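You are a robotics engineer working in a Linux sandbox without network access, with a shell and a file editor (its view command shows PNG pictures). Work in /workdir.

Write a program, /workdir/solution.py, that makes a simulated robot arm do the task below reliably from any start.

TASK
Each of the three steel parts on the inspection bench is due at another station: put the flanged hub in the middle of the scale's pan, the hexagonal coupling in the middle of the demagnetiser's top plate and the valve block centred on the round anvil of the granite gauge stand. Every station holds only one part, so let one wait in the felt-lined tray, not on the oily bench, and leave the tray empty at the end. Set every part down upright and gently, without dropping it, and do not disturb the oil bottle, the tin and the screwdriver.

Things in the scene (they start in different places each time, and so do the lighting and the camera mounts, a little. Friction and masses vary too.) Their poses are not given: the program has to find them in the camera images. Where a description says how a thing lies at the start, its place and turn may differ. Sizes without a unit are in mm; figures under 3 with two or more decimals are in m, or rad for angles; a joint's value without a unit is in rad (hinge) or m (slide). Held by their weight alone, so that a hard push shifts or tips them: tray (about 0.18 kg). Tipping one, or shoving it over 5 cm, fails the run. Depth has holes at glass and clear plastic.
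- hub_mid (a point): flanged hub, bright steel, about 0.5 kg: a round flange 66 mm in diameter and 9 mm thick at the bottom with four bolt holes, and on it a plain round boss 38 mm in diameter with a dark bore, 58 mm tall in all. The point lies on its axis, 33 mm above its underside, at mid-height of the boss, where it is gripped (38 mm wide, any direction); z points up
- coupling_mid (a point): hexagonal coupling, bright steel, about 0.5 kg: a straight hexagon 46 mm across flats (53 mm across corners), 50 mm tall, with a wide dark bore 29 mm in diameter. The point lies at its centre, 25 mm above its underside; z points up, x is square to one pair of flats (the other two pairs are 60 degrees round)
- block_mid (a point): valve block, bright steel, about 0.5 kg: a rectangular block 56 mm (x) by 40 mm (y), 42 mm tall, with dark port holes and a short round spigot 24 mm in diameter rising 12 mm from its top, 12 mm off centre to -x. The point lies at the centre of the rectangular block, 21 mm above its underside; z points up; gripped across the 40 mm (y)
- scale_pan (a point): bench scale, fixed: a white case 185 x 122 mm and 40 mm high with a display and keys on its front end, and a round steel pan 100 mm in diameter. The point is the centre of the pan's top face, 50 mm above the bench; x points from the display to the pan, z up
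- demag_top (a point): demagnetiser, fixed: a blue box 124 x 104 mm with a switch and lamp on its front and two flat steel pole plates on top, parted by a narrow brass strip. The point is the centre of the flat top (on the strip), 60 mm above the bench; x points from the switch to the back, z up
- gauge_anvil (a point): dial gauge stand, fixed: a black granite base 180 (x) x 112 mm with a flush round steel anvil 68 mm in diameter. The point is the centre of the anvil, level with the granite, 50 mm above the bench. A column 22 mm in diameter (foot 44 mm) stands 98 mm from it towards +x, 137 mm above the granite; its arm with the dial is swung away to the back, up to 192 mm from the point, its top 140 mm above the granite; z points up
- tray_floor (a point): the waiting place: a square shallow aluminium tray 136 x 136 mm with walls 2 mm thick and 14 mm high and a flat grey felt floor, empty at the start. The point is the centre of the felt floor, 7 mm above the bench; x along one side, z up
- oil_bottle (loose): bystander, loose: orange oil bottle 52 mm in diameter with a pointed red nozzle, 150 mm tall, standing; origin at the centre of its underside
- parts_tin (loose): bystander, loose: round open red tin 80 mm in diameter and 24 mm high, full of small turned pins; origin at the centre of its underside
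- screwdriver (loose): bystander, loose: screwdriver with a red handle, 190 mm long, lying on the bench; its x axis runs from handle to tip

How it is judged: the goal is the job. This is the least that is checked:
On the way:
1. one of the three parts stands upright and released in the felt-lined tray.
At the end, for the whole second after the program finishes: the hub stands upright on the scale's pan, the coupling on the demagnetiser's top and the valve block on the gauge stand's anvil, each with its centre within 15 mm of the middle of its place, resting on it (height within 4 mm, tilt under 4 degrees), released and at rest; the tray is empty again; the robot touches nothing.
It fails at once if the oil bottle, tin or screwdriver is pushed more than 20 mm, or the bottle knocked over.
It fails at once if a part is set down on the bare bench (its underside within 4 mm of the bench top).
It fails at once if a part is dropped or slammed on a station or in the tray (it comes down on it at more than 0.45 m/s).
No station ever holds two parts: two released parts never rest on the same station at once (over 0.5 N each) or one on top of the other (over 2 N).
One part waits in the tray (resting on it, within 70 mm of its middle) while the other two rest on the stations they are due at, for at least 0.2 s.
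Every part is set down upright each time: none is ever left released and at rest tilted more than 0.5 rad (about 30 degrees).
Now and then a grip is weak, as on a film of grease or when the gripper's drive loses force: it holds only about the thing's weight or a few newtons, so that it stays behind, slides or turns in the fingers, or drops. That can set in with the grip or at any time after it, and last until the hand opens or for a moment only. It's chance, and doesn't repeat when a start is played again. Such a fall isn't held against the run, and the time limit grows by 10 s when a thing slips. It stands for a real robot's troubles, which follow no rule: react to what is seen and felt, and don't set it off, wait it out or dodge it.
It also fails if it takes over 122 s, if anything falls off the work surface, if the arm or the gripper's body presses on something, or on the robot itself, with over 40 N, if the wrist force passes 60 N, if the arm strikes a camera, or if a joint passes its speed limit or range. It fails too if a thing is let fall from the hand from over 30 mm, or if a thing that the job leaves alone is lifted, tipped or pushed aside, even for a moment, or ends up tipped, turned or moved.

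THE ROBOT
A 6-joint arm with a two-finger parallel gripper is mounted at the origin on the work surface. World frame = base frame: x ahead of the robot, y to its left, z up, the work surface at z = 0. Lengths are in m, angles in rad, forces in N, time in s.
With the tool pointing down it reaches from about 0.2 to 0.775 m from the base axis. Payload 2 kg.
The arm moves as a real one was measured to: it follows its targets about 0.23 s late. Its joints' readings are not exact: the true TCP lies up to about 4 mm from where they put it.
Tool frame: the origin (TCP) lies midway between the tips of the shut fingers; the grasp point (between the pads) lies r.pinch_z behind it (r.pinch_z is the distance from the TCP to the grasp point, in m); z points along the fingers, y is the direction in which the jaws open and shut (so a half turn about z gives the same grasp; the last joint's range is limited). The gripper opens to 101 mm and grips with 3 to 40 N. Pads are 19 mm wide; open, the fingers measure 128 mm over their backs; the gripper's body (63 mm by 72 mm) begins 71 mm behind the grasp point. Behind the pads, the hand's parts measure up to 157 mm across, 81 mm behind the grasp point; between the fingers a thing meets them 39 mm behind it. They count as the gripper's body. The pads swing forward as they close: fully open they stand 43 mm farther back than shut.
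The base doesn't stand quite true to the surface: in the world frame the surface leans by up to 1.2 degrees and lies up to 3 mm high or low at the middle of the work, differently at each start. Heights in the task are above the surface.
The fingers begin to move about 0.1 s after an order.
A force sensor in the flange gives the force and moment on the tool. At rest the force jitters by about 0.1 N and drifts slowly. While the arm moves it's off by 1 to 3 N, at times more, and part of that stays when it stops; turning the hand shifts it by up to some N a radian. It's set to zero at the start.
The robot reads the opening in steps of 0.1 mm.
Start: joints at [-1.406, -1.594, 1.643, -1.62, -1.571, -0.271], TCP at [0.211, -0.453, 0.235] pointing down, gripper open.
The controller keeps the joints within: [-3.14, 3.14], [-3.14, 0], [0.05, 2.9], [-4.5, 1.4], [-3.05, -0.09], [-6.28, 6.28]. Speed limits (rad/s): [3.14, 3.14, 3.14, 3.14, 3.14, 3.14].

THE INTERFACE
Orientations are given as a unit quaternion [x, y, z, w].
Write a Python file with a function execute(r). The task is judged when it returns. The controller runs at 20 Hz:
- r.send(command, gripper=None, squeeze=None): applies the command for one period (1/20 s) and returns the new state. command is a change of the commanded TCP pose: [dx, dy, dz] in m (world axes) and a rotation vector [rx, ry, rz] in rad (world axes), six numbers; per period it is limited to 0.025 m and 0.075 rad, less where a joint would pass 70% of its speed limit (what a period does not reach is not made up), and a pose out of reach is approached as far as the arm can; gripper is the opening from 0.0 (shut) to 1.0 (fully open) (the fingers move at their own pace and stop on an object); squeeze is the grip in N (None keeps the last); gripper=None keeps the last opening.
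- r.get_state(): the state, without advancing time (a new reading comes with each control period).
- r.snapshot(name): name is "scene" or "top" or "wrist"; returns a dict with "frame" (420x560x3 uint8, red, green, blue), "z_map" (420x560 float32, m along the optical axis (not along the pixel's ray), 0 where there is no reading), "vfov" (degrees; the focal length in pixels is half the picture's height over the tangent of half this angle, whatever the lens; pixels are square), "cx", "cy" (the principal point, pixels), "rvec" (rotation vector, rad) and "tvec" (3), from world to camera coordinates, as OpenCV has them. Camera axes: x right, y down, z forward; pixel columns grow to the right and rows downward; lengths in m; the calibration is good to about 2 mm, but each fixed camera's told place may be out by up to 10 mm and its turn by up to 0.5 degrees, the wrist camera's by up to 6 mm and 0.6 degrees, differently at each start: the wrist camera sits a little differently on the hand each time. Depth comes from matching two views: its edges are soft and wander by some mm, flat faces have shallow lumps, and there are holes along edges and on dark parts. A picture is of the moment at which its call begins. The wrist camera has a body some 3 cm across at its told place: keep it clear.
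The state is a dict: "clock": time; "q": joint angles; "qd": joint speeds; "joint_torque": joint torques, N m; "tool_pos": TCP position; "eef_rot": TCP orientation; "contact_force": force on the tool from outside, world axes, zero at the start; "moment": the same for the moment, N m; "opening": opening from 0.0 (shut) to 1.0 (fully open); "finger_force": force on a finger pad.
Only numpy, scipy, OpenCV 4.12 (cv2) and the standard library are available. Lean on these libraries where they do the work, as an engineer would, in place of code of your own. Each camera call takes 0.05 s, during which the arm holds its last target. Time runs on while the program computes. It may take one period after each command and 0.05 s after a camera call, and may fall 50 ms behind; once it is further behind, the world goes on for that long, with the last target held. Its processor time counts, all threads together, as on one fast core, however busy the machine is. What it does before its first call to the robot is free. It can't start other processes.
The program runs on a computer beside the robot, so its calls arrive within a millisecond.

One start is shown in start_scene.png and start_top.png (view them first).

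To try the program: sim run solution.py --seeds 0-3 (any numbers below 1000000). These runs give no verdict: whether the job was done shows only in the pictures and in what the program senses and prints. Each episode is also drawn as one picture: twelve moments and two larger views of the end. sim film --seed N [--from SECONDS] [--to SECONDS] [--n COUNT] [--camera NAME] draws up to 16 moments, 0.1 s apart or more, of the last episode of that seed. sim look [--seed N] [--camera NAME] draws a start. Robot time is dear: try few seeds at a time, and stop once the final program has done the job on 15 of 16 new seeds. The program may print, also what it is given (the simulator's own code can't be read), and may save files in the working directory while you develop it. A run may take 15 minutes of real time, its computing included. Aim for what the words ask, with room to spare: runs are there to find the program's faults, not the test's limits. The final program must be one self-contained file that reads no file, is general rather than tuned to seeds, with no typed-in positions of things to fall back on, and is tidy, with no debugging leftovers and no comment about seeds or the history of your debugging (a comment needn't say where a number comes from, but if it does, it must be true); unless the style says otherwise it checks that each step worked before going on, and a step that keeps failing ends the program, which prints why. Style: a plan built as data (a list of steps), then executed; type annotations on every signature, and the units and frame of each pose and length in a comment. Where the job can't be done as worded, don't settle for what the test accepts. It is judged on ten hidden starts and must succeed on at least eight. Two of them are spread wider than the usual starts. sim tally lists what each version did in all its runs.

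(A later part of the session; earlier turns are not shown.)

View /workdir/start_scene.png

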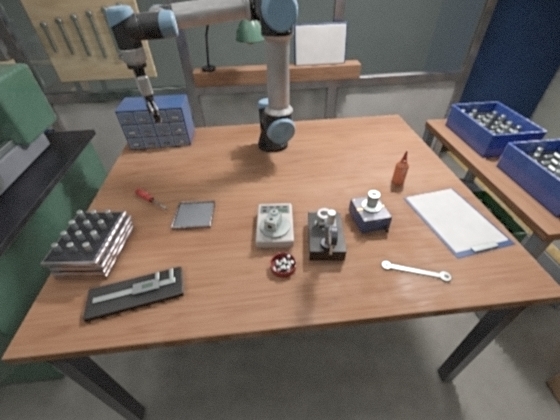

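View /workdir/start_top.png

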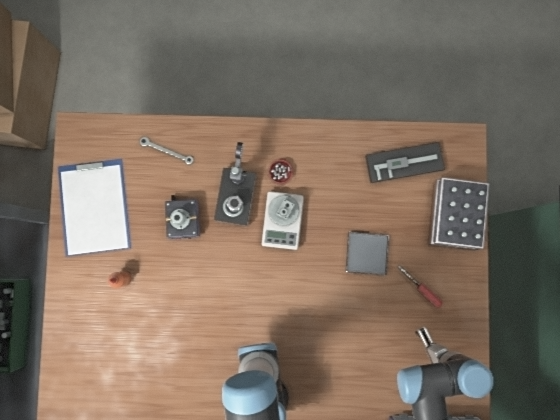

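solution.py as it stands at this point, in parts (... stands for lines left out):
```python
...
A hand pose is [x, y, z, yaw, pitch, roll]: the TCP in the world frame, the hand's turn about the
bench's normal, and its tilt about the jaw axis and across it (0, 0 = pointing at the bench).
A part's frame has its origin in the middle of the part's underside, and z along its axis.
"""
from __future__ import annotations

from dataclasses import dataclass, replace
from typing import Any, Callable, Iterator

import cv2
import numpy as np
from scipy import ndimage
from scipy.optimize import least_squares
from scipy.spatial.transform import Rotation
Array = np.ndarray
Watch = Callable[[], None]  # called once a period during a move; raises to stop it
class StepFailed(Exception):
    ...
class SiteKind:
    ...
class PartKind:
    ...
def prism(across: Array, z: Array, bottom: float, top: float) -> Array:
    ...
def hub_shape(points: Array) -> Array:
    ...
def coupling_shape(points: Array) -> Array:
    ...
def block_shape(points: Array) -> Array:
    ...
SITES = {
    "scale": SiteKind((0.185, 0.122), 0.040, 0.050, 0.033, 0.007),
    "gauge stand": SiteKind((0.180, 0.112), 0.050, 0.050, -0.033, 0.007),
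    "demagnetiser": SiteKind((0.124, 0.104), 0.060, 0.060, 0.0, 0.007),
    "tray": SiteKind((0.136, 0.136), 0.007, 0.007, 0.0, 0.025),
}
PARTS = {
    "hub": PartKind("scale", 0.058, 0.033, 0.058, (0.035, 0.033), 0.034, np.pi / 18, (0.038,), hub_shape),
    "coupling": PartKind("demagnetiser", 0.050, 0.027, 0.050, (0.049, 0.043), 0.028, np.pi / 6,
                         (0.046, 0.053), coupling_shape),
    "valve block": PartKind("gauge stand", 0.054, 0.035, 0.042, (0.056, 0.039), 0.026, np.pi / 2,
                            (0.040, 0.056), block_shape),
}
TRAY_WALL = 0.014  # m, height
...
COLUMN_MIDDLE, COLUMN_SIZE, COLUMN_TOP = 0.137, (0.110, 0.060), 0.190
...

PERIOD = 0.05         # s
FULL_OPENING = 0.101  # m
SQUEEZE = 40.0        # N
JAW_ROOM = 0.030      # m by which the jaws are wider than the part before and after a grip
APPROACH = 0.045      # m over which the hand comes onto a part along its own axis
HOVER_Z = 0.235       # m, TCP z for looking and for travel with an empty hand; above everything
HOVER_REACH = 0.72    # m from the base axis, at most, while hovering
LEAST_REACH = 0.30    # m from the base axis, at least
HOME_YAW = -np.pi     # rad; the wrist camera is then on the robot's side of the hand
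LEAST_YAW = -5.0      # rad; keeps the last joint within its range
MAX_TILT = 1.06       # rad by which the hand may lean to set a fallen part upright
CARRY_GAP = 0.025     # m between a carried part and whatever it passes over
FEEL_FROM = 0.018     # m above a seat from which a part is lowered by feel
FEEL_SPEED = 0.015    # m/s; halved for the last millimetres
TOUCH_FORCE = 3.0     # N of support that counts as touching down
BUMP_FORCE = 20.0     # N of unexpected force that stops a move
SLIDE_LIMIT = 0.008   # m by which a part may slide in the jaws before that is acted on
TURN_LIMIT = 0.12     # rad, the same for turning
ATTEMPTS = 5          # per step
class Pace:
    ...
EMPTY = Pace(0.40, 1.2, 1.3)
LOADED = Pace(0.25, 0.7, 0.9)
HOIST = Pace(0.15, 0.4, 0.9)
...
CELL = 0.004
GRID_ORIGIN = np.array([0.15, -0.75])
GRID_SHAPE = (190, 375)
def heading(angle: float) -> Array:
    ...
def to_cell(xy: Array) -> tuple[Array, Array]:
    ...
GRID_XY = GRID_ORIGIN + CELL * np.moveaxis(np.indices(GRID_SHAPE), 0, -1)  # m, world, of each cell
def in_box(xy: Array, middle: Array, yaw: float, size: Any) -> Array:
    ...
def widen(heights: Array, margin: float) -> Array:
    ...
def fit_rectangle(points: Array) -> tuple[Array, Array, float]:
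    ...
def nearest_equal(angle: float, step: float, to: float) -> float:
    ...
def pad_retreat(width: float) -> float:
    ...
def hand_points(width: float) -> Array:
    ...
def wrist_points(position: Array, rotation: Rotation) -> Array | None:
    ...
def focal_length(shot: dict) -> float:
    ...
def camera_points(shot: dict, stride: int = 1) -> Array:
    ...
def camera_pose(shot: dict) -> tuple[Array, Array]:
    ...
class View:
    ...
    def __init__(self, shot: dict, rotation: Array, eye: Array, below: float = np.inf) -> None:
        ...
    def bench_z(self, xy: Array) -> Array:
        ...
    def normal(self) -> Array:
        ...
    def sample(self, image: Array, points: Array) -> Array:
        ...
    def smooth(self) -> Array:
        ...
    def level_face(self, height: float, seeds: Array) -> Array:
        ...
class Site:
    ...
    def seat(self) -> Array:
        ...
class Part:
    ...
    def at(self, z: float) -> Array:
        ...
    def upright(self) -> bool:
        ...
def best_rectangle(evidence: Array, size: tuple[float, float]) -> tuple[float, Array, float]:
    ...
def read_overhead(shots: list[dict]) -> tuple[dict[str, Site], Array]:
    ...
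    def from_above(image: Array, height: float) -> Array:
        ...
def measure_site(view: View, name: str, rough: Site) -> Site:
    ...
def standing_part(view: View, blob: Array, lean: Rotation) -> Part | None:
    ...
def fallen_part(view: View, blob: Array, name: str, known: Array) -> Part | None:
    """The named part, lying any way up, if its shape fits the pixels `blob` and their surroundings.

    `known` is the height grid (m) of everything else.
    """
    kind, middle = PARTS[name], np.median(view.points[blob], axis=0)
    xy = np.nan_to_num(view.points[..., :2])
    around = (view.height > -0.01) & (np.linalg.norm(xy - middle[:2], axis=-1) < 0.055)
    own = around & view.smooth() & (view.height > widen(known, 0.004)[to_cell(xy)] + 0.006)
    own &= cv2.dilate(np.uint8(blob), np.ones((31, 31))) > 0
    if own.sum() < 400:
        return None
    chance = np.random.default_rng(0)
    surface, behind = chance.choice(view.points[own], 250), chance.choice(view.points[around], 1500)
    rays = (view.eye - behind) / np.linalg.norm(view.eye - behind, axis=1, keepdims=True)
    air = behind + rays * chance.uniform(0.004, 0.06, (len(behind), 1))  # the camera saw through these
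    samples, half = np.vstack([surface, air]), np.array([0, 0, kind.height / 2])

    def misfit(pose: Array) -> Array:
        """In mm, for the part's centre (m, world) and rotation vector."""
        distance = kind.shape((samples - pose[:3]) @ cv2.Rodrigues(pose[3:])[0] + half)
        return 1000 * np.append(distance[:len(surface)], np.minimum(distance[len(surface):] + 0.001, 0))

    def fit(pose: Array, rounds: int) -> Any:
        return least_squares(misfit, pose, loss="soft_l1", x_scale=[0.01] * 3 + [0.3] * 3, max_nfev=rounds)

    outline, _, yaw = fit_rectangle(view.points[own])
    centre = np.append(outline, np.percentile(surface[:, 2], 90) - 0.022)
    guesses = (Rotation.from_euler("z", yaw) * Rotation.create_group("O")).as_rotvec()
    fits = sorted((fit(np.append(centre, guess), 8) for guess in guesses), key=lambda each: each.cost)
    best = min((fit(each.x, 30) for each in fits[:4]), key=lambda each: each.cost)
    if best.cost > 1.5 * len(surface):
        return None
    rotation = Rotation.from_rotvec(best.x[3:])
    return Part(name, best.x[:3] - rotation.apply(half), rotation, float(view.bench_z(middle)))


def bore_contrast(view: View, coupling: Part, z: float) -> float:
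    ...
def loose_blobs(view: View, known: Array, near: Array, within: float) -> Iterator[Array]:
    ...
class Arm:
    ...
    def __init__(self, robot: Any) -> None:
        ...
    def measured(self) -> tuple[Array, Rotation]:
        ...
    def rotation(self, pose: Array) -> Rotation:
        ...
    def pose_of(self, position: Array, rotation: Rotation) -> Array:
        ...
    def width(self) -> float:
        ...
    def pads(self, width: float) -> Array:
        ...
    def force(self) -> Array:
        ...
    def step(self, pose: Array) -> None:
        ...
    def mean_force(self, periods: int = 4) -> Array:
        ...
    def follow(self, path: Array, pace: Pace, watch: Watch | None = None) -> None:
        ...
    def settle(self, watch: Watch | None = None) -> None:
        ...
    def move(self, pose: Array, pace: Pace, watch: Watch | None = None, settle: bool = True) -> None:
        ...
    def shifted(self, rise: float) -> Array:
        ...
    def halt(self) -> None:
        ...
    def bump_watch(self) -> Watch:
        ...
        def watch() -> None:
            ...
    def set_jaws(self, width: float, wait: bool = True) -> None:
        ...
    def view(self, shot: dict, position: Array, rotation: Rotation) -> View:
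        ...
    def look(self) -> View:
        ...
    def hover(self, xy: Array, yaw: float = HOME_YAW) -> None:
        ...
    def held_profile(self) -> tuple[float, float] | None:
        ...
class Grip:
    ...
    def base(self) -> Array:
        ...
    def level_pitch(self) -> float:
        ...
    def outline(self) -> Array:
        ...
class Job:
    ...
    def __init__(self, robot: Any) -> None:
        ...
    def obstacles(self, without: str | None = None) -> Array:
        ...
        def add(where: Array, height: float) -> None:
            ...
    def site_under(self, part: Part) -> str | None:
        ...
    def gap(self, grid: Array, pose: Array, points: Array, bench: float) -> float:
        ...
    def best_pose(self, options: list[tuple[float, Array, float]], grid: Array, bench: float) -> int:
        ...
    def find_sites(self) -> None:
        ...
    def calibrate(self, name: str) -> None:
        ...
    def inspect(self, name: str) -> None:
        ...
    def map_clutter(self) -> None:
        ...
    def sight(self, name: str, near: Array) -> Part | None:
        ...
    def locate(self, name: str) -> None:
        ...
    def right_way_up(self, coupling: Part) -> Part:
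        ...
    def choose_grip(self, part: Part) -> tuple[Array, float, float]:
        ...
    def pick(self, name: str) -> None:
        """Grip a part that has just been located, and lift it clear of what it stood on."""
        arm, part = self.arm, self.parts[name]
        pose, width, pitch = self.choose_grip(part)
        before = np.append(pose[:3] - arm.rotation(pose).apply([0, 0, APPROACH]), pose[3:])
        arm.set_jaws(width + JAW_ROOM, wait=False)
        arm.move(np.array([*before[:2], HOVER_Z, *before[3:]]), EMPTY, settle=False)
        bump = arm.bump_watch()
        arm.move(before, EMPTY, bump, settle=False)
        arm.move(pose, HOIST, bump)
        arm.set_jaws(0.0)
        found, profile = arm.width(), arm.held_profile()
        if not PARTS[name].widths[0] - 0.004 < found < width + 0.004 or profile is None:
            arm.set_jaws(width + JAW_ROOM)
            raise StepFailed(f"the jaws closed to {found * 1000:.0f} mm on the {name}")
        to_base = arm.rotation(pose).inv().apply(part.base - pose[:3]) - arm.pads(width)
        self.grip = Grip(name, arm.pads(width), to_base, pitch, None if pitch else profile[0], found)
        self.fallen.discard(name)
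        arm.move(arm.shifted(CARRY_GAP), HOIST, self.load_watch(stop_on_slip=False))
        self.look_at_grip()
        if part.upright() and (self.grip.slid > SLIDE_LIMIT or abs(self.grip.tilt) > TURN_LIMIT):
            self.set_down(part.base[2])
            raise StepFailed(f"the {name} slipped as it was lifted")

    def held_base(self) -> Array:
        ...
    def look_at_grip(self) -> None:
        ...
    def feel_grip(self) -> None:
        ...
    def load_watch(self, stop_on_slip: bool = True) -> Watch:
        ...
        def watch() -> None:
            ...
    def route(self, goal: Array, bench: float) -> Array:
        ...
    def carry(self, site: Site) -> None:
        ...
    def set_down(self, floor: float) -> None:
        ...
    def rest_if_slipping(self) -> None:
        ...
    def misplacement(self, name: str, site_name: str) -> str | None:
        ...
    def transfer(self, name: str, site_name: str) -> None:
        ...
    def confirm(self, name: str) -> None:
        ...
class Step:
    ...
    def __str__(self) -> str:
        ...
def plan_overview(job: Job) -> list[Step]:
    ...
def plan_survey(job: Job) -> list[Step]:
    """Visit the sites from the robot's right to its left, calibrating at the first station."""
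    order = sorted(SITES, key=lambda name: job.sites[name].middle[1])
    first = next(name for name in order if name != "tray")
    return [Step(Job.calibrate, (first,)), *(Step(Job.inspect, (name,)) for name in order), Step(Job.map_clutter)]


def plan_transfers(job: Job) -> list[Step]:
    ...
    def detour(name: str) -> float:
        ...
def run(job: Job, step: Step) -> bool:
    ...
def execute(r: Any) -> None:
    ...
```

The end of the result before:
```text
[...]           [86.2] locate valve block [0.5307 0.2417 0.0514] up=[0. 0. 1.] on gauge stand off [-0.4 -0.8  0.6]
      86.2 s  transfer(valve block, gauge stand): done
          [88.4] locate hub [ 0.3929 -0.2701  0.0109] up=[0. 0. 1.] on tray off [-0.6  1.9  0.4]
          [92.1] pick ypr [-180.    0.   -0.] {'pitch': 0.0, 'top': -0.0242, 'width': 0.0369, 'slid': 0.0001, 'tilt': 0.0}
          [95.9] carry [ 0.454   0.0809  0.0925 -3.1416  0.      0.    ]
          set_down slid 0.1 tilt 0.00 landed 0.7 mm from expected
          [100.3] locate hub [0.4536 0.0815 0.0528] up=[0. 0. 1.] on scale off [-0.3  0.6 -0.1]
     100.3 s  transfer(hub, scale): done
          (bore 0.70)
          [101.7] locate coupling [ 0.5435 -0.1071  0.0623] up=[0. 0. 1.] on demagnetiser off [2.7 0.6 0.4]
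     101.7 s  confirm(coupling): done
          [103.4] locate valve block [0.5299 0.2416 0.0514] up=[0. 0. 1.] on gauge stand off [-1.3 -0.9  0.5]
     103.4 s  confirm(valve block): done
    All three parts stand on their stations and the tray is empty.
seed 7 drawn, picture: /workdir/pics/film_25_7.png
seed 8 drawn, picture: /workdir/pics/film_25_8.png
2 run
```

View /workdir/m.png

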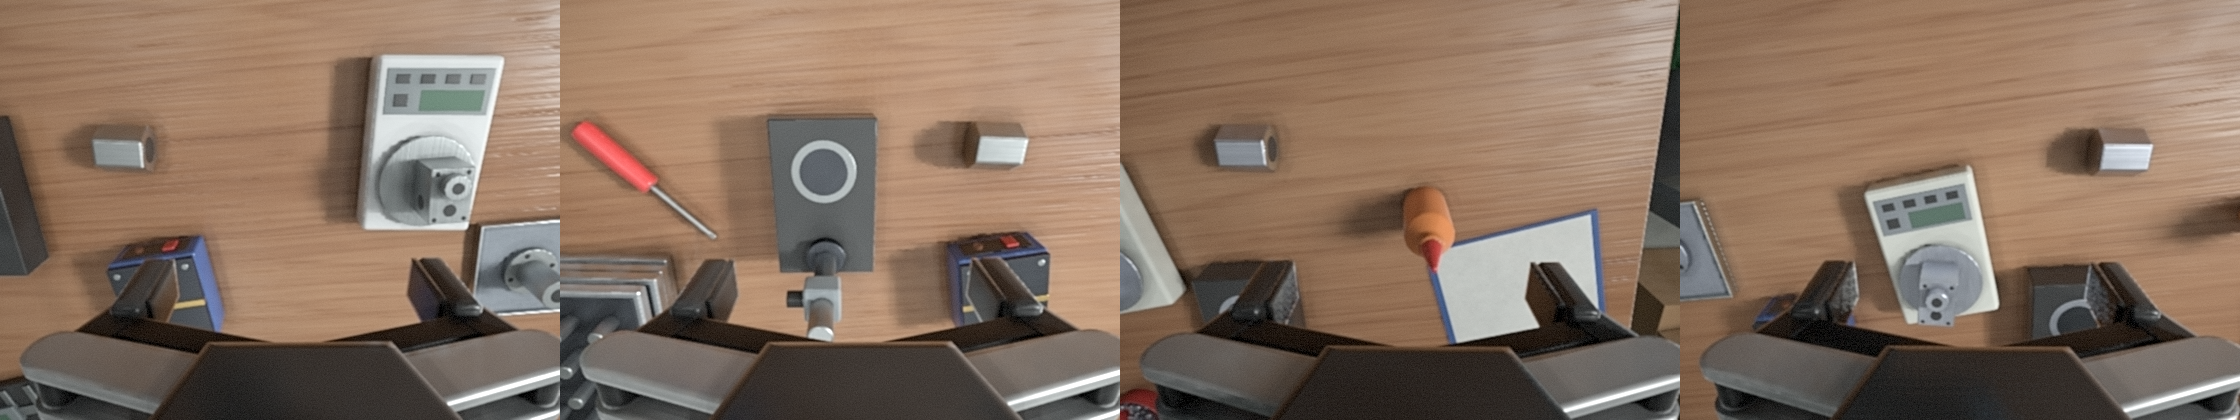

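```bash
cd /workdir; python3 - <<'E'
s=open('solution.py').read()
def rep(a,b):
    global s
    assert s.count(a)==1,a
    s=s.replace(a,b)
rep("HOVER_REACH = 0.72 ","HOVER_REACH = 0.76 ")
rep("""        if part.upright() and (self.grip.slid > SLIDE_LIMIT or abs(self.grip.tilt) > TURN_LIMIT):
""","""        slipped = self.grip.slid > SLIDE_LIMIT or abs(self.grip.tilt) > TURN_LIMIT
        stayed_behind = self.grip.slid > CARRY_GAP - 0.004
        if stayed_behind or (slipped and self.site_under(part)):  # never put back on the bare bench
""")
rep("from typing import","from operator import attrgetter\nfrom typing import")
s=s.replace("key=lambda each: each.cost",'key=attrgetter("cost")')
rep("""    order = sorted(SITES, key=lambda name: job.sites[name].middle[1])
""","""    order = [name for _, name in sorted((site.middle[1], name) for name, site in job.sites.items())]
""")
open('solution.py','w').write(s)
E
awk 'length>120{print FILENAME":"FNR": "length}' solution.py; sed -n 1,135p solution.py
```

```bash
cd /workdir; sed -n '465,1100p' solution.py | head -c 29500
```

```text
solution.py:837: 122
"""Move three steel parts to the stations they are due at, letting one wait in the tray.

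The overhead camera finds the stations and the tray roughly; the wrist camera, calibrated on
the spot, measures them and the parts. The job is a list of steps, each checked and retried.

Units are m, rad, N and s throughout. Positions are in the world (base) frame unless a comment
says "tool frame". A "height" is measured from the bench; a "z" is a world coordinate.
A hand pose is [x, y, z, yaw, pitch, roll]: the TCP in the world frame, the hand's turn about the
bench's normal, and its tilt about the jaw axis and across it (0, 0 = pointing at the bench).
A part's frame has its origin in the middle of the part's underside, and z along its axis.
"""
from __future__ import annotations

from dataclasses import dataclass, replace
from operator import attrgetter
from typing import Any, Callable, Iterator

import cv2
import numpy as np
from scipy import ndimage
from scipy.optimize import least_squares
from scipy.spatial.transform import Rotation

Array = np.ndarray
Watch = Callable[[], None]  # called once a period during a move; raises to stop it


class StepFailed(Exception):
    """A check did not pass; the message says which."""


# ---------------------------------------------------------------- what the things are like

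@dataclass(frozen=True)
class SiteKind:
    """A station or the tray. Lengths in m, in the site's own frame."""
    size: tuple[float, float]  # footprint along its x and y
    deck: float                # height of the rectangular top
    seat: float                # height of the face that a part stands on
    seat_offset: float         # middle of that face from the middle of the footprint, along x
    tolerance: float           # how far off the middle a part is accepted


@dataclass(frozen=True)
class PartKind:
    """A part. Lengths in m, in the part's frame."""
    due: str                        # the station it belongs on
    height: float                   # overall
    radius: float                   # of the circle round it, seen from above
    face: float                     # z of its large top face
    face_size: tuple[float, float]  # smallest rectangle round that face in a depth picture, chamfers lost
    grip_z: float                   # of the pads' middle: above the centre of mass, so it hangs upright
    grip_step: float                # rad between the directions it can be gripped in, starting across y
    widths: tuple[float, ...]       # in those directions, repeating; the first is the best to grip
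    shape: Callable[[Array], Array]  # signed distance from points to its surface


def prism(across: Array, z: Array, bottom: float, top: float) -> Array:
    """Signed distance (m) to an upright prism, given that to its outline; part's frame."""
    return np.maximum(across, np.maximum(bottom - z, z - top))


def hub_shape(points: Array) -> Array:
    x, y, z = points.T
    return np.minimum(prism(np.hypot(x, y) - 0.033, z, 0.0, 0.009), prism(np.hypot(x, y) - 0.019, z, 0.0, 0.058))


def coupling_shape(points: Array) -> Array:
    x, y, z = points.T
    return prism(np.maximum(np.abs(y), np.abs(x) * np.sqrt(0.75) + np.abs(y) / 2) - 0.023, z, 0.0, 0.050)


def block_shape(points: Array) -> Array:
    x, y, z = points.T
    return np.minimum(prism(np.maximum(np.abs(x) - 0.028, np.abs(y) - 0.020), z, 0.0, 0.042),
                      prism(np.hypot(x + 0.012, y) - 0.012, z, 0.0, 0.054))


SITES = {
    "scale": SiteKind((0.185, 0.122), 0.040, 0.050, 0.033, 0.007),
    "gauge stand": SiteKind((0.180, 0.112), 0.050, 0.050, -0.033, 0.007),
    "demagnetiser": SiteKind((0.124, 0.104), 0.060, 0.060, 0.0, 0.007),
    "tray": SiteKind((0.136, 0.136), 0.007, 0.007, 0.0, 0.025),
}
PARTS = {
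    "hub": PartKind("scale", 0.058, 0.033, 0.058, (0.035, 0.033), 0.034, np.pi / 18, (0.038,), hub_shape),
    "coupling": PartKind("demagnetiser", 0.050, 0.027, 0.050, (0.049, 0.043), 0.028, np.pi / 6,
                         (0.046, 0.053), coupling_shape),
    "valve block": PartKind("gauge stand", 0.054, 0.035, 0.042, (0.056, 0.039), 0.026, np.pi / 2,
                            (0.040, 0.056), block_shape),
}
TRAY_WALL = 0.014  # m, height
# Box round the gauge stand's column and arm, m, in the stand's frame from the anvil's middle.
COLUMN_MIDDLE, COLUMN_SIZE, COLUMN_TOP = 0.137, (0.110, 0.060), 0.190

# ---------------------------------------------------------------- how the robot is driven

PERIOD = 0.05         # s
FULL_OPENING = 0.101  # m
SQUEEZE = 40.0        # N
JAW_ROOM = 0.030      # m by which the jaws are wider than the part before and after a grip
APPROACH = 0.045      # m over which the hand comes onto a part along its own axis
HOVER_Z = 0.235       # m, TCP z for looking and for travel with an empty hand; above everything
HOVER_REACH = 0.76    # m from the base axis, at most, while hovering
LEAST_REACH = 0.30    # m from the base axis, at least
HOME_YAW = -np.pi     # rad; the wrist camera is then on the robot's side of the hand
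LEAST_YAW = -5.0      # rad; keeps the last joint within its range
MAX_TILT = 1.06       # rad by which the hand may lean to set a fallen part upright
CARRY_GAP = 0.025     # m between a carried part and whatever it passes over
FEEL_FROM = 0.018     # m above a seat from which a part is lowered by feel
FEEL_SPEED = 0.015    # m/s; halved for the last millimetres
TOUCH_FORCE = 3.0     # N of support that counts as touching down
BUMP_FORCE = 20.0     # N of unexpected force that stops a move
SLIDE_LIMIT = 0.008   # m by which a part may slide in the jaws before that is acted on
TURN_LIMIT = 0.12     # rad, the same for turning
ATTEMPTS = 5          # per step


@dataclass(frozen=True)
class Pace:
    speed: float  # m/s
    accel: float  # m/s^2
    turn: float   # rad/s; reached in 0.4 s at the soonest


EMPTY = Pace(0.40, 1.2, 1.3)
LOADED = Pace(0.25, 0.7, 0.9)
HOIST = Pace(0.15, 0.4, 0.9)

# The working area in front of the robot, as a grid (rows along x, columns along y), in m.
CELL = 0.004
GRID_ORIGIN = np.array([0.15, -0.75])
GRID_SHAPE = (190, 375)
```

```text
    distances = [np.linalg.norm(np.median(xy[blob], axis=0) - near[:2]) for blob in blobs]
    return (blobs[index] for index in np.argsort(distances) if distances[index] < within)


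# ---------------------------------------------------------------- the robot

class Arm:
    """Moves, gripper and wrist camera."""

    def __init__(self, robot: Any) -> None:
        self.robot = robot
        self.state = robot.get_state()
        self.lean = Rotation.identity()  # from the world's z to the bench's normal
        x_axis = Rotation.from_quat(self.state["eef_rot"]).apply([1, 0, 0])
        self.pose = np.array([*self.state["tool_pos"], np.arctan2(x_axis[1], x_axis[0]), 0, 0])  # commanded
        self.target = self.measured()  # what the controller holds: world position (m) and rotation
        rotation, origin = camera_pose(robot.snapshot("wrist"))
        position, to_tool = self.target[0], self.target[1].inv().as_matrix()
        self.camera_rotation = to_tool @ rotation          # tool frame
        self.camera_origin = to_tool @ (origin - position)  # m, tool frame

    def measured(self) -> tuple[Array, Rotation]:
        """The TCP's world position (m) and rotation as the joints report them."""
        return np.array(self.state["tool_pos"]), Rotation.from_quat(self.state["eef_rot"])

    def rotation(self, pose: Array) -> Rotation:
        """Tool-to-world rotation of a hand pose."""
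        return self.lean * Rotation.from_euler("ZYX", [pose[3], pose[4], pose[5] + np.pi])

    def pose_of(self, position: Array, rotation: Rotation) -> Array:
        """The hand pose with the TCP at world `position` (m) and this tool-to-world rotation."""
        yaw, pitch, roll = (self.lean.inv() * rotation * Rotation.from_euler("x", np.pi)).as_euler("ZYX")
        return np.array([*position, nearest_equal(yaw, 2 * np.pi, LEAST_YAW + np.pi), pitch, roll])

    def width(self) -> float:
        """Gap between the pads, m."""
        return self.state["opening"] * FULL_OPENING

    def pads(self, width: float) -> Array:
        """The point (m, tool frame) between the pads' middles when they are `width` (m) apart."""
        return np.array([0.0, 0.0, -self.robot.pinch_z - pad_retreat(width)])

    def force(self) -> Array:
        """On the tool, N, world frame."""
        return np.array(self.state["contact_force"])

    def step(self, pose: Array) -> None:
        """Command a hand pose for one period, or as much of the way to it as one period allows."""
        shift = pose[:3] - self.target[0]
        turn = (self.rotation(pose) * self.target[1].inv()).as_rotvec()
        share = 1 / max(1.0, np.linalg.norm(shift) / 0.024, np.linalg.norm(turn) / 0.072)
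        self.state = self.robot.send([*(shift * share), *(turn * share)])
        self.target = self.target[0] + shift * share, Rotation.from_rotvec(turn * share) * self.target[1]
        self.pose = np.array(pose)

    def mean_force(self, periods: int = 4) -> Array:
        """Force on the tool (N, world frame), averaged while holding still."""
        samples = []
        for _ in range(periods):
            self.step(self.pose)
            samples.append(self.force())
        return np.mean(samples, axis=0)

    def follow(self, path: Array, pace: Pace, watch: Watch | None = None) -> None:
        """Run through evenly spaced hand poses with a trapezoidal speed profile."""
        length = np.linalg.norm(np.diff(path[:, :3], axis=0), axis=1).max() * (len(path) - 1) + 1e-6
        angle = np.linalg.norm(path[-1, 3:] - path[0, 3:]) + 1e-6
        accel = min(pace.accel / length, pace.turn / 0.4 / angle)  # shares of the path per s^2
        speed = min(pace.speed / length, pace.turn / angle, np.sqrt(accel))
        ramp = speed / accel
        duration = 1 / speed + ramp
        knots, start, elapsed = np.linspace(0, 1, len(path)), self.robot.get_state()["clock"], 0.0
        while elapsed < duration:
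            elapsed = min(self.robot.get_state()["clock"] - start + PERIOD, elapsed + 2 * PERIOD, duration)
            early, late = max(ramp - elapsed, 0.0), max(elapsed - duration + ramp, 0.0)
            share = speed * (elapsed - ramp / 2) + accel * (early**2 - late**2) / 2
            self.step(np.array([np.interp(share, knots, column) for column in path.T]))
            if watch:
                watch()

    def settle(self, watch: Watch | None = None) -> None:
        """Wait for the arm to reach the commanded pose, making up what the controller left out."""
        for period in range(1, 61):
            position, rotation = self.measured()
            if (np.linalg.norm(position - self.pose[:3]) < 0.0007
                    and (rotation * self.rotation(self.pose).inv()).magnitude() < 0.004):
                return
            if period % 15 == 0:
                self.target = position, rotation
            self.step(self.pose)
            if watch:
                watch()
        raise StepFailed(f"the arm does not reach {np.round(self.pose[:3], 3)}")

    def move(self, pose: Array, pace: Pace, watch: Watch | None = None, settle: bool = True) -> None:
        """Go straight to a hand pose."""
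        self.follow(np.array([self.pose, pose]), pace, watch)
        if settle:
            self.settle(watch)

    def shifted(self, rise: float) -> Array:
        """The commanded hand pose, raised by `rise` (m)."""
        return self.pose + [0, 0, rise, 0, 0, 0]

    def halt(self) -> None:
        """Stop where the arm is now, not where it is still headed."""
        pose = np.array([*self.measured()[0], *self.pose[3:]])
        for _ in range(4):
            self.step(pose)

    def bump_watch(self) -> Watch:
        """A watch that stops a move on which the hand runs into something."""
        before = self.force()

        def watch() -> None:
            if np.linalg.norm(self.force() - before) > BUMP_FORCE:
                self.halt()
                raise StepFailed("the hand ran into something")
        return watch

    def set_jaws(self, width: float, wait: bool = True) -> None:
        """Send the pads to `width` (m) apart; with `wait`, until they are there or stopped."""
        self.state = self.robot.send([0.0] * 6, gripper=width / FULL_OPENING, squeeze=SQUEEZE)
        widths = []
        while wait and len(widths) < 40 and (len(widths) < 6 or np.ptp(widths[-4:]) > 0.0003):
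            self.step(self.pose)
            widths.append(self.width())

    def view(self, shot: dict, position: Array, rotation: Rotation) -> View:
        """A wrist picture taken with the TCP at world `position` (m) and `rotation`, less the hand."""
        return View(shot, rotation.as_matrix() @ self.camera_rotation,
                    position + rotation.apply(self.camera_origin), below=position[2] - 0.01)

    def look(self) -> View:
        """What the wrist camera sees now; the arm must be still."""
        return self.view(self.robot.snapshot("wrist"), *self.measured())

    def hover(self, xy: Array, yaw: float = HOME_YAW) -> None:
        """Rise clear of everything and go, empty-handed, above world `xy` (m) with the hand at `yaw` (rad)."""
        if self.pose[2] < HOVER_Z - 0.001:
            self.move(self.shifted(HOVER_Z - self.pose[2]), EMPTY, settle=False)
        radius = np.linalg.norm(xy[:2])
        xy = xy[:2] * np.clip(radius, LEAST_REACH, HOVER_REACH) / radius
        self.move(np.array([*xy, HOVER_Z, yaw, 0.0, 0.0]), EMPTY, self.bump_watch())

    def held_profile(self) -> tuple[float, float] | None:
        """How far (m) the top of the thing in the jaws is below the pads' middle, and its tilt (rad).

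        The tilt is about the tool's y axis; the distance is along the tilted thing's own axis.
        """
        points = camera_points(self.robot.snapshot("wrist"), 2).reshape(-1, 3)
        x, y, z = (points @ self.camera_rotation.T + self.camera_origin).T  # m, tool frame
        between = (np.abs(y) < 0.008) & (np.abs(x) < 0.04) & (z > -0.06) & (z < 0.005)
        if between.sum() < 40:
            return None
        tilts = np.radians(np.arange(-40, 41, 2))
        depths = np.outer(np.cos(tilts), z[between] - self.pads(self.width())[2]) + np.outer(np.sin(tilts), x[between])
        flatness = [np.sum(ndimage.gaussian_filter1d(
            np.histogram(row, 160, (-0.08, 0.08))[0].astype(float), 0.7)**2) for row in depths]
        best = int(np.argmax(flatness))
        return float(np.percentile(depths[best], 5)), float(tilts[best])


# ---------------------------------------------------------------- the job

@dataclass
class Grip:
    """How a part sits in the hand."""
    name: str
    pads: Array        # m, tool frame: the point between the pads' middles
    to_base: Array     # m, tool frame: from there to the part's origin, when gripped
    pitch: float       # rad: the hand's pitch at which the part was upright, when gripped
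    top: float | None  # m: Arm.held_profile's distance when gripped; None for a slanted grip
    width: float       # m between the pads when the part was last looked at
    slid: float = 0.0  # m it has since slid down
    tilt: float = 0.0  # rad it has since turned about the tool's y axis

    def base(self) -> Array:
        """The part's origin now (m, tool frame)."""
        return self.pads + Rotation.from_euler("y", self.tilt).apply(self.to_base + [0, 0, self.slid])

    def level_pitch(self) -> float:
        """The hand's pitch (rad) at which the part is upright now, small turns ignored."""
        return self.pitch + (self.tilt if abs(self.tilt) > TURN_LIMIT else 0.0)

    def outline(self) -> Array:
        """Points (m, tool frame) on the ends of the cylinder round the part."""
        kind = PARTS[self.name]
        points = [(*(share * kind.radius * heading(angle)), z) for z in (0.0, -kind.height) for share in (0.4, 1.0)
                  for angle in np.linspace(0, 2 * np.pi, 12, endpoint=False)]
        return self.base() + Rotation.from_euler("y", self.level_pitch()).apply(points)


class Job:
    """What is known of the bench, and the steps that can be carried out on it."""

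    def __init__(self, robot: Any) -> None:
        self.robot = robot
        self.arm = Arm(robot)
        self.rough: dict[str, Site] = {}  # as seen from overhead
        self.sites: dict[str, Site] = {}  # the best estimate
        self.tall = np.empty((0, 3))      # [x, y, height] (m, world) of tall things seen from overhead
        self.clutter = np.zeros(GRID_SHAPE, np.float32)  # m, heights of those that are no site or part
        self.low_clutter = np.zeros(GRID_SHAPE, np.float32)  # m, heights of low things last seen near a part
        self.parts: dict[str, Part] = {}
        self.fallen: set[str] = set()  # parts that have fallen from the jaws and not been gripped since
        self.grip: Grip | None = None

    # ---- the model of the bench

    def obstacles(self, without: str | None = None) -> Array:
        """Height grid (m) of everything known to be on the bench, but for the part `without`."""
        grid = self.clutter.copy()

        def add(where: Array, height: float) -> None:
            grid[where] = np.maximum(grid[where], height)

        for name, site in self.sites.items():
            add(in_box(GRID_XY, site.middle, site.yaw, site.kind.size), site.kind.seat)
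        tray, stand = self.sites["tray"], self.sites["gauge stand"]
        add(in_box(GRID_XY, tray.middle, tray.yaw, tray.kind.size)
            & ~in_box(GRID_XY, tray.middle, tray.yaw, np.subtract(tray.kind.size, 3 * CELL)), TRAY_WALL)
        add(in_box(GRID_XY, stand.seat()[:2] + COLUMN_MIDDLE * heading(stand.yaw), stand.yaw, COLUMN_SIZE),
            COLUMN_TOP)
        for name, part in self.parts.items():
            if name != without:
                add(np.linalg.norm(GRID_XY - part.base[:2], axis=-1) <= PARTS[name].radius,
                    part.base[2] - part.bench + PARTS[name].height)
        return grid

    def site_under(self, part: Part) -> str | None:
        """The site that a part stands on, if any."""
        return next((name for name, site in self.sites.items()
                     if part.upright() and in_box(part.base, site.middle, site.yaw, site.kind.size)
                     and abs(part.base[2] - part.bench - site.kind.seat) < 0.004), None)

    def gap(self, grid: Array, pose: Array, points: Array, bench: float) -> float:
        """Least gap (m) from tool-frame `points` at a hand pose down to a height grid over z = `bench`."""
        world = self.arm.rotation(pose).apply(points) + pose[:3]
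        return float(np.min(world[:, 2] - bench - grid[to_cell(world)]))

    def best_pose(self, options: list[tuple[float, Array, float]], grid: Array, bench: float) -> int:
        """Index of the option (cost, hand pose, grip width in m) that is cheapest, cramped ones costing more.

        `grid` holds the obstacles' heights (m) above the world z `bench` (m).
        """
        grown = {penalty: widen(grid, margin) for margin, penalty in ((0.024, 0), (0.016, 1), (0.008, 3), (0.004, 6))}
        hands = {width: np.vstack([hand_points(width), hand_points(width + JAW_ROOM),
                                   hand_points(width + JAW_ROOM) - [0, 0, APPROACH]])
                 for width in {option[2] for option in options}}
        for _, index, penalty in sorted((option[0] + penalty, index, penalty)
                                        for index, option in enumerate(options) for penalty in grown):
            _, pose, width = options[index]
            wrist = wrist_points(pose[:3], self.arm.rotation(pose))
            if (wrist is not None and np.all(wrist[:, 2] - bench > grown[0][to_cell(wrist)] + 0.01)
                    and self.gap(grown[penalty], pose, hands[width], bench) > 0.004):
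                return index
        raise StepFailed("there is no room for the hand within the arm's reach")

    # ---- steps of the survey

    def find_sites(self) -> None:
        self.rough, self.tall = read_overhead([self.robot.snapshot("top") for _ in range(3)])
        self.sites = dict(self.rough)

    def calibrate(self, name: str) -> None:
        """Correct the wrist camera's told mount from two views of a site, half a turn apart.

        The mount's error turns with the hand, so the truth lies midway between the two views.
        """
        arm, takes = self.arm, []
        for yaw in (HOME_YAW + np.pi / 2, HOME_YAW - np.pi / 2):
            arm.hover(self.rough[name].middle, yaw)
            takes.append((self.robot.snapshot("wrist"), *arm.measured()))
        to_tool = takes[1][2].inv()
        normals = [arm.view(*take).normal() for take in takes]
        upright = np.sum(normals, axis=0) / np.linalg.norm(np.sum(normals, axis=0))
        turn = Rotation.from_rotvec(to_tool.apply(np.cross(normals[1], upright)))
        arm.camera_rotation = turn.as_matrix() @ arm.camera_rotation
        first, second = (measure_site(arm.view(*take), name, self.rough[name]).middle for take in takes)
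        shift = to_tool.apply(np.append(first - second, 0.0) / 2)
        if np.linalg.norm(shift) > 0.015:
            raise StepFailed("the two calibration views disagree too much")
        arm.camera_origin = arm.camera_origin + shift
        arm.lean = Rotation.from_rotvec(np.cross([0, 0, 1], upright))

    def inspect(self, name: str) -> None:
        """Measure a site and the part on it."""
        self.arm.hover(self.sites[name].middle)
        view = self.arm.look()
        site = self.sites[name] = measure_site(view, name, self.sites[name])
        blob = next(loose_blobs(view, self.obstacles(), site.seat(), 0.05), None)
        if name == "tray":
            if blob is not None:
                raise StepFailed("the tray is not empty")
            return
        part = standing_part(view, blob, self.arm.lean) if blob is not None else None
        if part is None or part.name in self.parts or self.site_under(part) != name:
            raise StepFailed(f"no part is recognised on the {name}")
        self.parts[part.name] = part

    def map_clutter(self) -> None:
        """Keep as obstacles the tall things seen from overhead that are no site or part."""
        drift = np.mean([self.sites[name].middle - self.rough[name].middle for name in SITES], axis=0)
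        points = self.tall + np.append(drift, 0.0)
        points = points[points[:, 2] > widen(self.obstacles(), 0.02)[to_cell(points)] + 0.02]
        np.maximum.at(self.clutter, to_cell(points), points[:, 2] + 0.015)

    # ---- moving a part

    def sight(self, name: str, near: Array) -> Part | None:
        """Look for a part from above the world point `near` (m), noting low clutter round it too."""
        self.arm.hover(near)
        view, known = self.arm.look(), self.obstacles(without=name)
        for blob in loose_blobs(view, known, near, 0.2):
            part = standing_part(view, blob, self.arm.lean)
            if part is None or part.name != name:
                part = fallen_part(view, blob, name, known)
            if part:
                low = view.smooth() & (view.height > 0.005) & (view.height < 0.03)
                low[low] = PARTS[name].shape(part.rotation.inv().apply(view.points[low] - part.base)) > 0.008
                self.low_clutter[:] = 0
                np.maximum.at(self.low_clutter, to_cell(view.points[low]), view.height[low])
                return part
        return None

    def locate(self, name: str) -> None:
        """Find a part at or near where it was last known to be."""
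        half = PARTS[name].height / 2
        last = self.parts[name].at(half)
        part = next(filter(None, (self.sight(name, last + [ahead, 0, 0]) for ahead in (0.0, 0.12, -0.12))), None)
        if part is None:
            raise StepFailed(f"the {name} is not to be seen near {np.round(last[:2], 3)}")
        # One that has got away is looked at from straight above until it is seen to lie still.
        before = last
        for _ in range(6):
            if np.linalg.norm((part.at(half) - before)[:2]) < (0.015 if part.upright() else 0.003):
                break
            before, part = part.at(half), self.sight(name, part.at(half)) or part
        self.parts[name] = self.right_way_up(part) if name == "coupling" and name in self.fallen else part

    def right_way_up(self, coupling: Part) -> Part:
        """The coupling with its frame turned to match its bore, as its shape is alike at both ends."""
        length = PARTS[coupling.name].height
        axis, middle = coupling.rotation.apply([0, 0, 1]), coupling.at(length / 2)
        if abs(axis[2]) > 0.7:
            right = (bore_contrast(self.arm.look(), coupling, length * (axis[2] > 0)) > 0.3) == (axis[2] > 0)
        else:
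            yaw, contrasts = nearest_equal(np.arctan2(axis[1], axis[0]) + np.pi / 2, np.pi, HOME_YAW), []
            for side, z in ((1, length), (-1, 0.0)):
                self.arm.hover(middle + side * 0.17 * axis, yaw)
                contrasts.append(bore_contrast(self.arm.look(), coupling, z))
            right = contrasts[0] > contrasts[1]
        if right:
            return coupling
        return replace(coupling, base=coupling.at(length),
                       rotation=coupling.rotation * Rotation.from_euler("x", np.pi))

    def choose_grip(self, part: Part) -> tuple[Array, float, float]:
        """Hand pose, width (m) and pitch relative to the part (rad) of the best grip on it.

        A standing part is gripped from above; a fallen one at a slant, so that it can be stood up.
        """
        kind, options, pitches = PARTS[part.name], [], []
        for index, turn in enumerate(np.arange(0, 2 * np.pi - 1e-6, kind.grip_step)):
            width = kind.widths[index % len(kind.widths)]
            for pitch in np.radians(np.arange(-60, 61, 15)):
                rotation = part.rotation * Rotation.from_euler("ZYX", [turn, pitch, np.pi])
                tilt = np.arccos(np.clip(-rotation.apply([0, 0, 1])[2], -1, 1))
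                if tilt > MAX_TILT:
                    continue
                shallower = [0, 0, 0.01 * abs(np.sin(pitch))]
                pose = self.arm.pose_of(part.at(kind.grip_z) - rotation.apply(self.arm.pads(width) + shallower), rotation)
                cost = (0.5 * abs(pose[3] - HOME_YAW) + 3 * (width != kind.widths[0])
                        + 6 * max(tilt, abs(pitch)) + 6 * abs(pose[5]))
                options.append((cost, pose, width))
                pitches.append(float(pitch))
        if not options:
            raise StepFailed(f"the {part.name} lies upside down and cannot be turned over in one grip")
        best = self.best_pose(options, np.maximum(self.obstacles(without=part.name), self.low_clutter), part.bench)
        return options[best][1], options[best][2], pitches[best]

    def pick(self, name: str) -> None:
        """Grip a part that has just been located, and lift it clear of what it stood on."""
        arm, part = self.arm, self.parts[name]
        pose, width, pitch = self.choose_grip(part)
        before = np.append(pose[:3] - arm.rotation(pose).apply([0, 0, APPROACH]), pose[3:])
        arm.set_jaws(width + JAW_ROOM, wait=False)
        arm.move(np.array([*before[:2], HOVER_Z, *before[3:]]), EMPTY, settle=False)
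        bump = arm.bump_watch()
        arm.move(before, EMPTY, bump, settle=False)
        arm.move(pose, HOIST, bump)
        arm.set_jaws(0.0)
        found, profile = arm.width(), arm.held_profile()
        if not PARTS[name].widths[0] - 0.004 < found < width + 0.004 or profile is None:
            arm.set_jaws(width + JAW_ROOM)
            raise StepFailed(f"the jaws closed to {found * 1000:.0f} mm on the {name}")
        to_base = arm.rotation(pose).inv().apply(part.base - pose[:3]) - arm.pads(width)
        self.grip = Grip(name, arm.pads(width), to_base, pitch, None if pitch else profile[0], found)
        self.fallen.discard(name)
        arm.move(arm.shifted(CARRY_GAP), HOIST, self.load_watch(stop_on_slip=False))
        self.look_at_grip()
        slipped = self.grip.slid > SLIDE_LIMIT or abs(self.grip.tilt) > TURN_LIMIT
        stayed_behind = self.grip.slid > CARRY_GAP - 0.004
        if stayed_behind or (slipped and self.site_under(part)):  # never put back on the bare bench
            self.set_down(part.base[2])
            raise StepFailed(f"the {name} slipped as it was lifted")

    def held_base(self) -> Array:
        """World position (m) of the held part's origin."""
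        position, rotation = self.arm.measured()
        return position + rotation.apply(self.grip.base())

    def look_at_grip(self) -> None:
        """Measure how far the part has slid and turned in the jaws."""
        grip = self.grip
        grip.width = self.arm.width()
        profile = self.arm.held_profile() if grip.top is not None else None
        if profile:
            grip.slid, grip.tilt = profile[0] - grip.top, profile[1]

    def feel_grip(self) -> None:
        """Raise if the part has left the jaws; look at it if they have given a little, as they do in a slip."""
        arm, grip = self.arm, self.grip
        if arm.width() < 0.018:
            arm.halt()
            arm.set_jaws(FULL_OPENING)
            self.grip = None
            self.fallen.add(grip.name)
            raise StepFailed(f"the {grip.name} slipped out of the jaws")
        if arm.width() > PARTS[grip.name].widths[0] - 0.005:
            self.parts[grip.name] = replace(self.parts[grip.name], base=self.held_base(), rotation=arm.lean)
            if abs(arm.width() - grip.width) > 0.00025:
                self.look_at_grip()

    def load_watch(self, stop_on_slip: bool = True) -> Watch:
        """A watch for moves with a part in the hand."""
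        bump, slid = self.arm.bump_watch(), self.grip.slid

        def watch() -> None:
            self.feel_grip()
            bump()
            if stop_on_slip and self.grip.slid > slid + SLIDE_LIMIT:
                self.arm.halt()
                self.feel_grip()
                raise StepFailed(f"the {self.grip.name} slides in the jaws")
        return watch

    def route(self, goal: Array, bench: float) -> Array:
        """A level path of hand poses from above the present one to above `goal`.

        It is short and low, and keeps to flat ground, where a part that slips is likely to stay upright.
        `bench` is the bench's world z (m) at the goal.
        """
        grip, start = self.grip, self.arm.pose
        points = np.vstack([hand_points(grip.width), grip.outline()])
        heights = self.obstacles(without=grip.name)
        grid = widen(heights, 0.02)
        uneven = grid + widen(-heights, 0.02) > 0.005
        share = np.linspace(0, 1, 25)[:, None]
        along = goal[:2] - start[:2]
        sideways = np.array([-along[1], along[0]]) / (np.linalg.norm(along) + 1e-6)
        reach = max(np.linalg.norm(start[:2]), np.linalg.norm(goal[:2]), HOVER_REACH) + 0.001
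        best, least = None, np.inf
        for bow in (0.0, 0.05, -0.05, 0.1, -0.1, 0.15, -0.15, 0.2, -0.2):
            path = start + share * (goal - start)
            path[:, :2] += 4 * share * (1 - share) * bow * sideways
            radii = np.linalg.norm(path[:, :2], axis=1)
            if bow and (radii.min() < LEAST_REACH or radii.max() > reach):
                continue
            path[:, 2] = 0.0
            path[:, 2] = CARRY_GAP - min(self.gap(grid, pose, points, bench) for pose in path)
            length = np.linalg.norm(np.diff(path[:, :2], axis=0), axis=1).sum()
            cost = length * (1 + 2 * uneven[to_cell(path)].mean()) + 5 * path[0, 2]
            if cost < least:
                best, least = path, cost
        return best

    def carry(self, site: Site) -> None:
        """Bring the held part, upright, above a site's seat."""
        arm, grip, options = self.arm, self.grip, []
        for yaw in HOME_YAW + np.radians(np.arange(-105, 255, 15)):
            pose = np.array([0, 0, 0, yaw, grip.level_pitch(), 0])
            pose[:3] = site.seat() - arm.rotation(pose).apply(grip.base())
            options.append((0.5 * abs(yaw - HOME_YAW), pose, grip.width))
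        goal = options[self.best_pose(options, self.obstacles(without=grip.name), site.bench)][1]
        path = self.route(goal, site.bench)
        path[:, 2] = max(path[0, 2], arm.pose[2])
        arm.move(path[0], HOIST, self.load_watch(), settle=path[0, 2] > arm.pose[2] + 0.015)
        arm.follow(path, LOADED, self.load_watch())
        arm.settle(self.load_watch())
        self.look_at_grip()
        if abs(grip.level_pitch() - goal[4]) > TURN_LIMIT:
            raise StepFailed(f"the {grip.name} has turned in the jaws")

    def set_down(self, floor: float) -> None:
        """Lower the held part until the face at world z `floor` (m) bears it, and let go."""
        arm, grip = self.arm, self.grip
        if self.held_base()[2] > floor + FEEL_FROM + 0.002:
            arm.move(arm.shifted(floor + FEEL_FROM - self.held_base()[2]), HOIST, self.load_watch())
            self.look_at_grip()
        slack = 0.007 if grip.top is not None else 0.012  # m; a slanted grip is known less well
        hanging, support = arm.mean_force()[2], [0.0, 0.0]
        while min(support[-2:]) < TOUCH_FORCE and support[-1] < 2 * TOUCH_FORCE:
            above = self.held_base()[2] - floor
            if above < -slack - 0.001:
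                break
            arm.step(arm.shifted(-FEEL_SPEED * PERIOD * (1.0 if above > 0.006 else 0.5)))
            self.feel_grip()
            support.append(arm.force()[2] - hanging)
        arm.halt()
        self.look_at_grip()
        if abs(self.held_base()[2] - floor) > slack:
            arm.move(arm.shifted(CARRY_GAP), HOIST, self.load_watch())
            raise StepFailed(f"the {grip.name} does not touch down where it should")
        arm.set_jaws(grip.width + JAW_ROOM)
        if arm.width() < grip.width + JAW_ROOM / 2:
            raise StepFailed("the jaws do not open")
        self.grip = None

    def rest_if_slipping(self) -> None:
        """Set a part that has slid in the jaws down for a fresh grip, if it is above a free seat."""
        grip = self.grip
        self.look_at_grip()
        taken = {self.site_under(part) for name, part in self.parts.items() if name != grip.name}
        for name, site in self.sites.items():
            if (grip.slid > SLIDE_LIMIT and abs(grip.tilt) < TURN_LIMIT and name not in taken
                    and np.linalg.norm((self.held_base() - site.seat())[:2]) < 0.03):
                self.set_down(site.seat()[2])
                return

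    def misplacement(self, name: str, site_name: str) -> str | None:
        """What is wrong with where a part was last seen, for it to count as on a site; None if nothing."""
        part, site = self.parts[name], self.sites[site_name]
        off = np.linalg.norm(part.base[:2] - site.seat()[:2])
        if self.site_under(part) != site_name:
            return f"the {name} does not stand on the {site_name}"
        if off > site.kind.tolerance:
            return f"the {name} stands {off * 1000:.0f} mm off the middle of the {site_name}"
        return None

    def transfer(self, name: str, site_name: str) -> None:
        """Bring a part from wherever it is to a site, and see that it stands there."""
        if self.grip:
            self.rest_if_slipping()
        if self.grip is None:
            self.locate(name)
            if self.misplacement(name, site_name) is None:
                return
            self.pick(name)
        self.carry(self.
```

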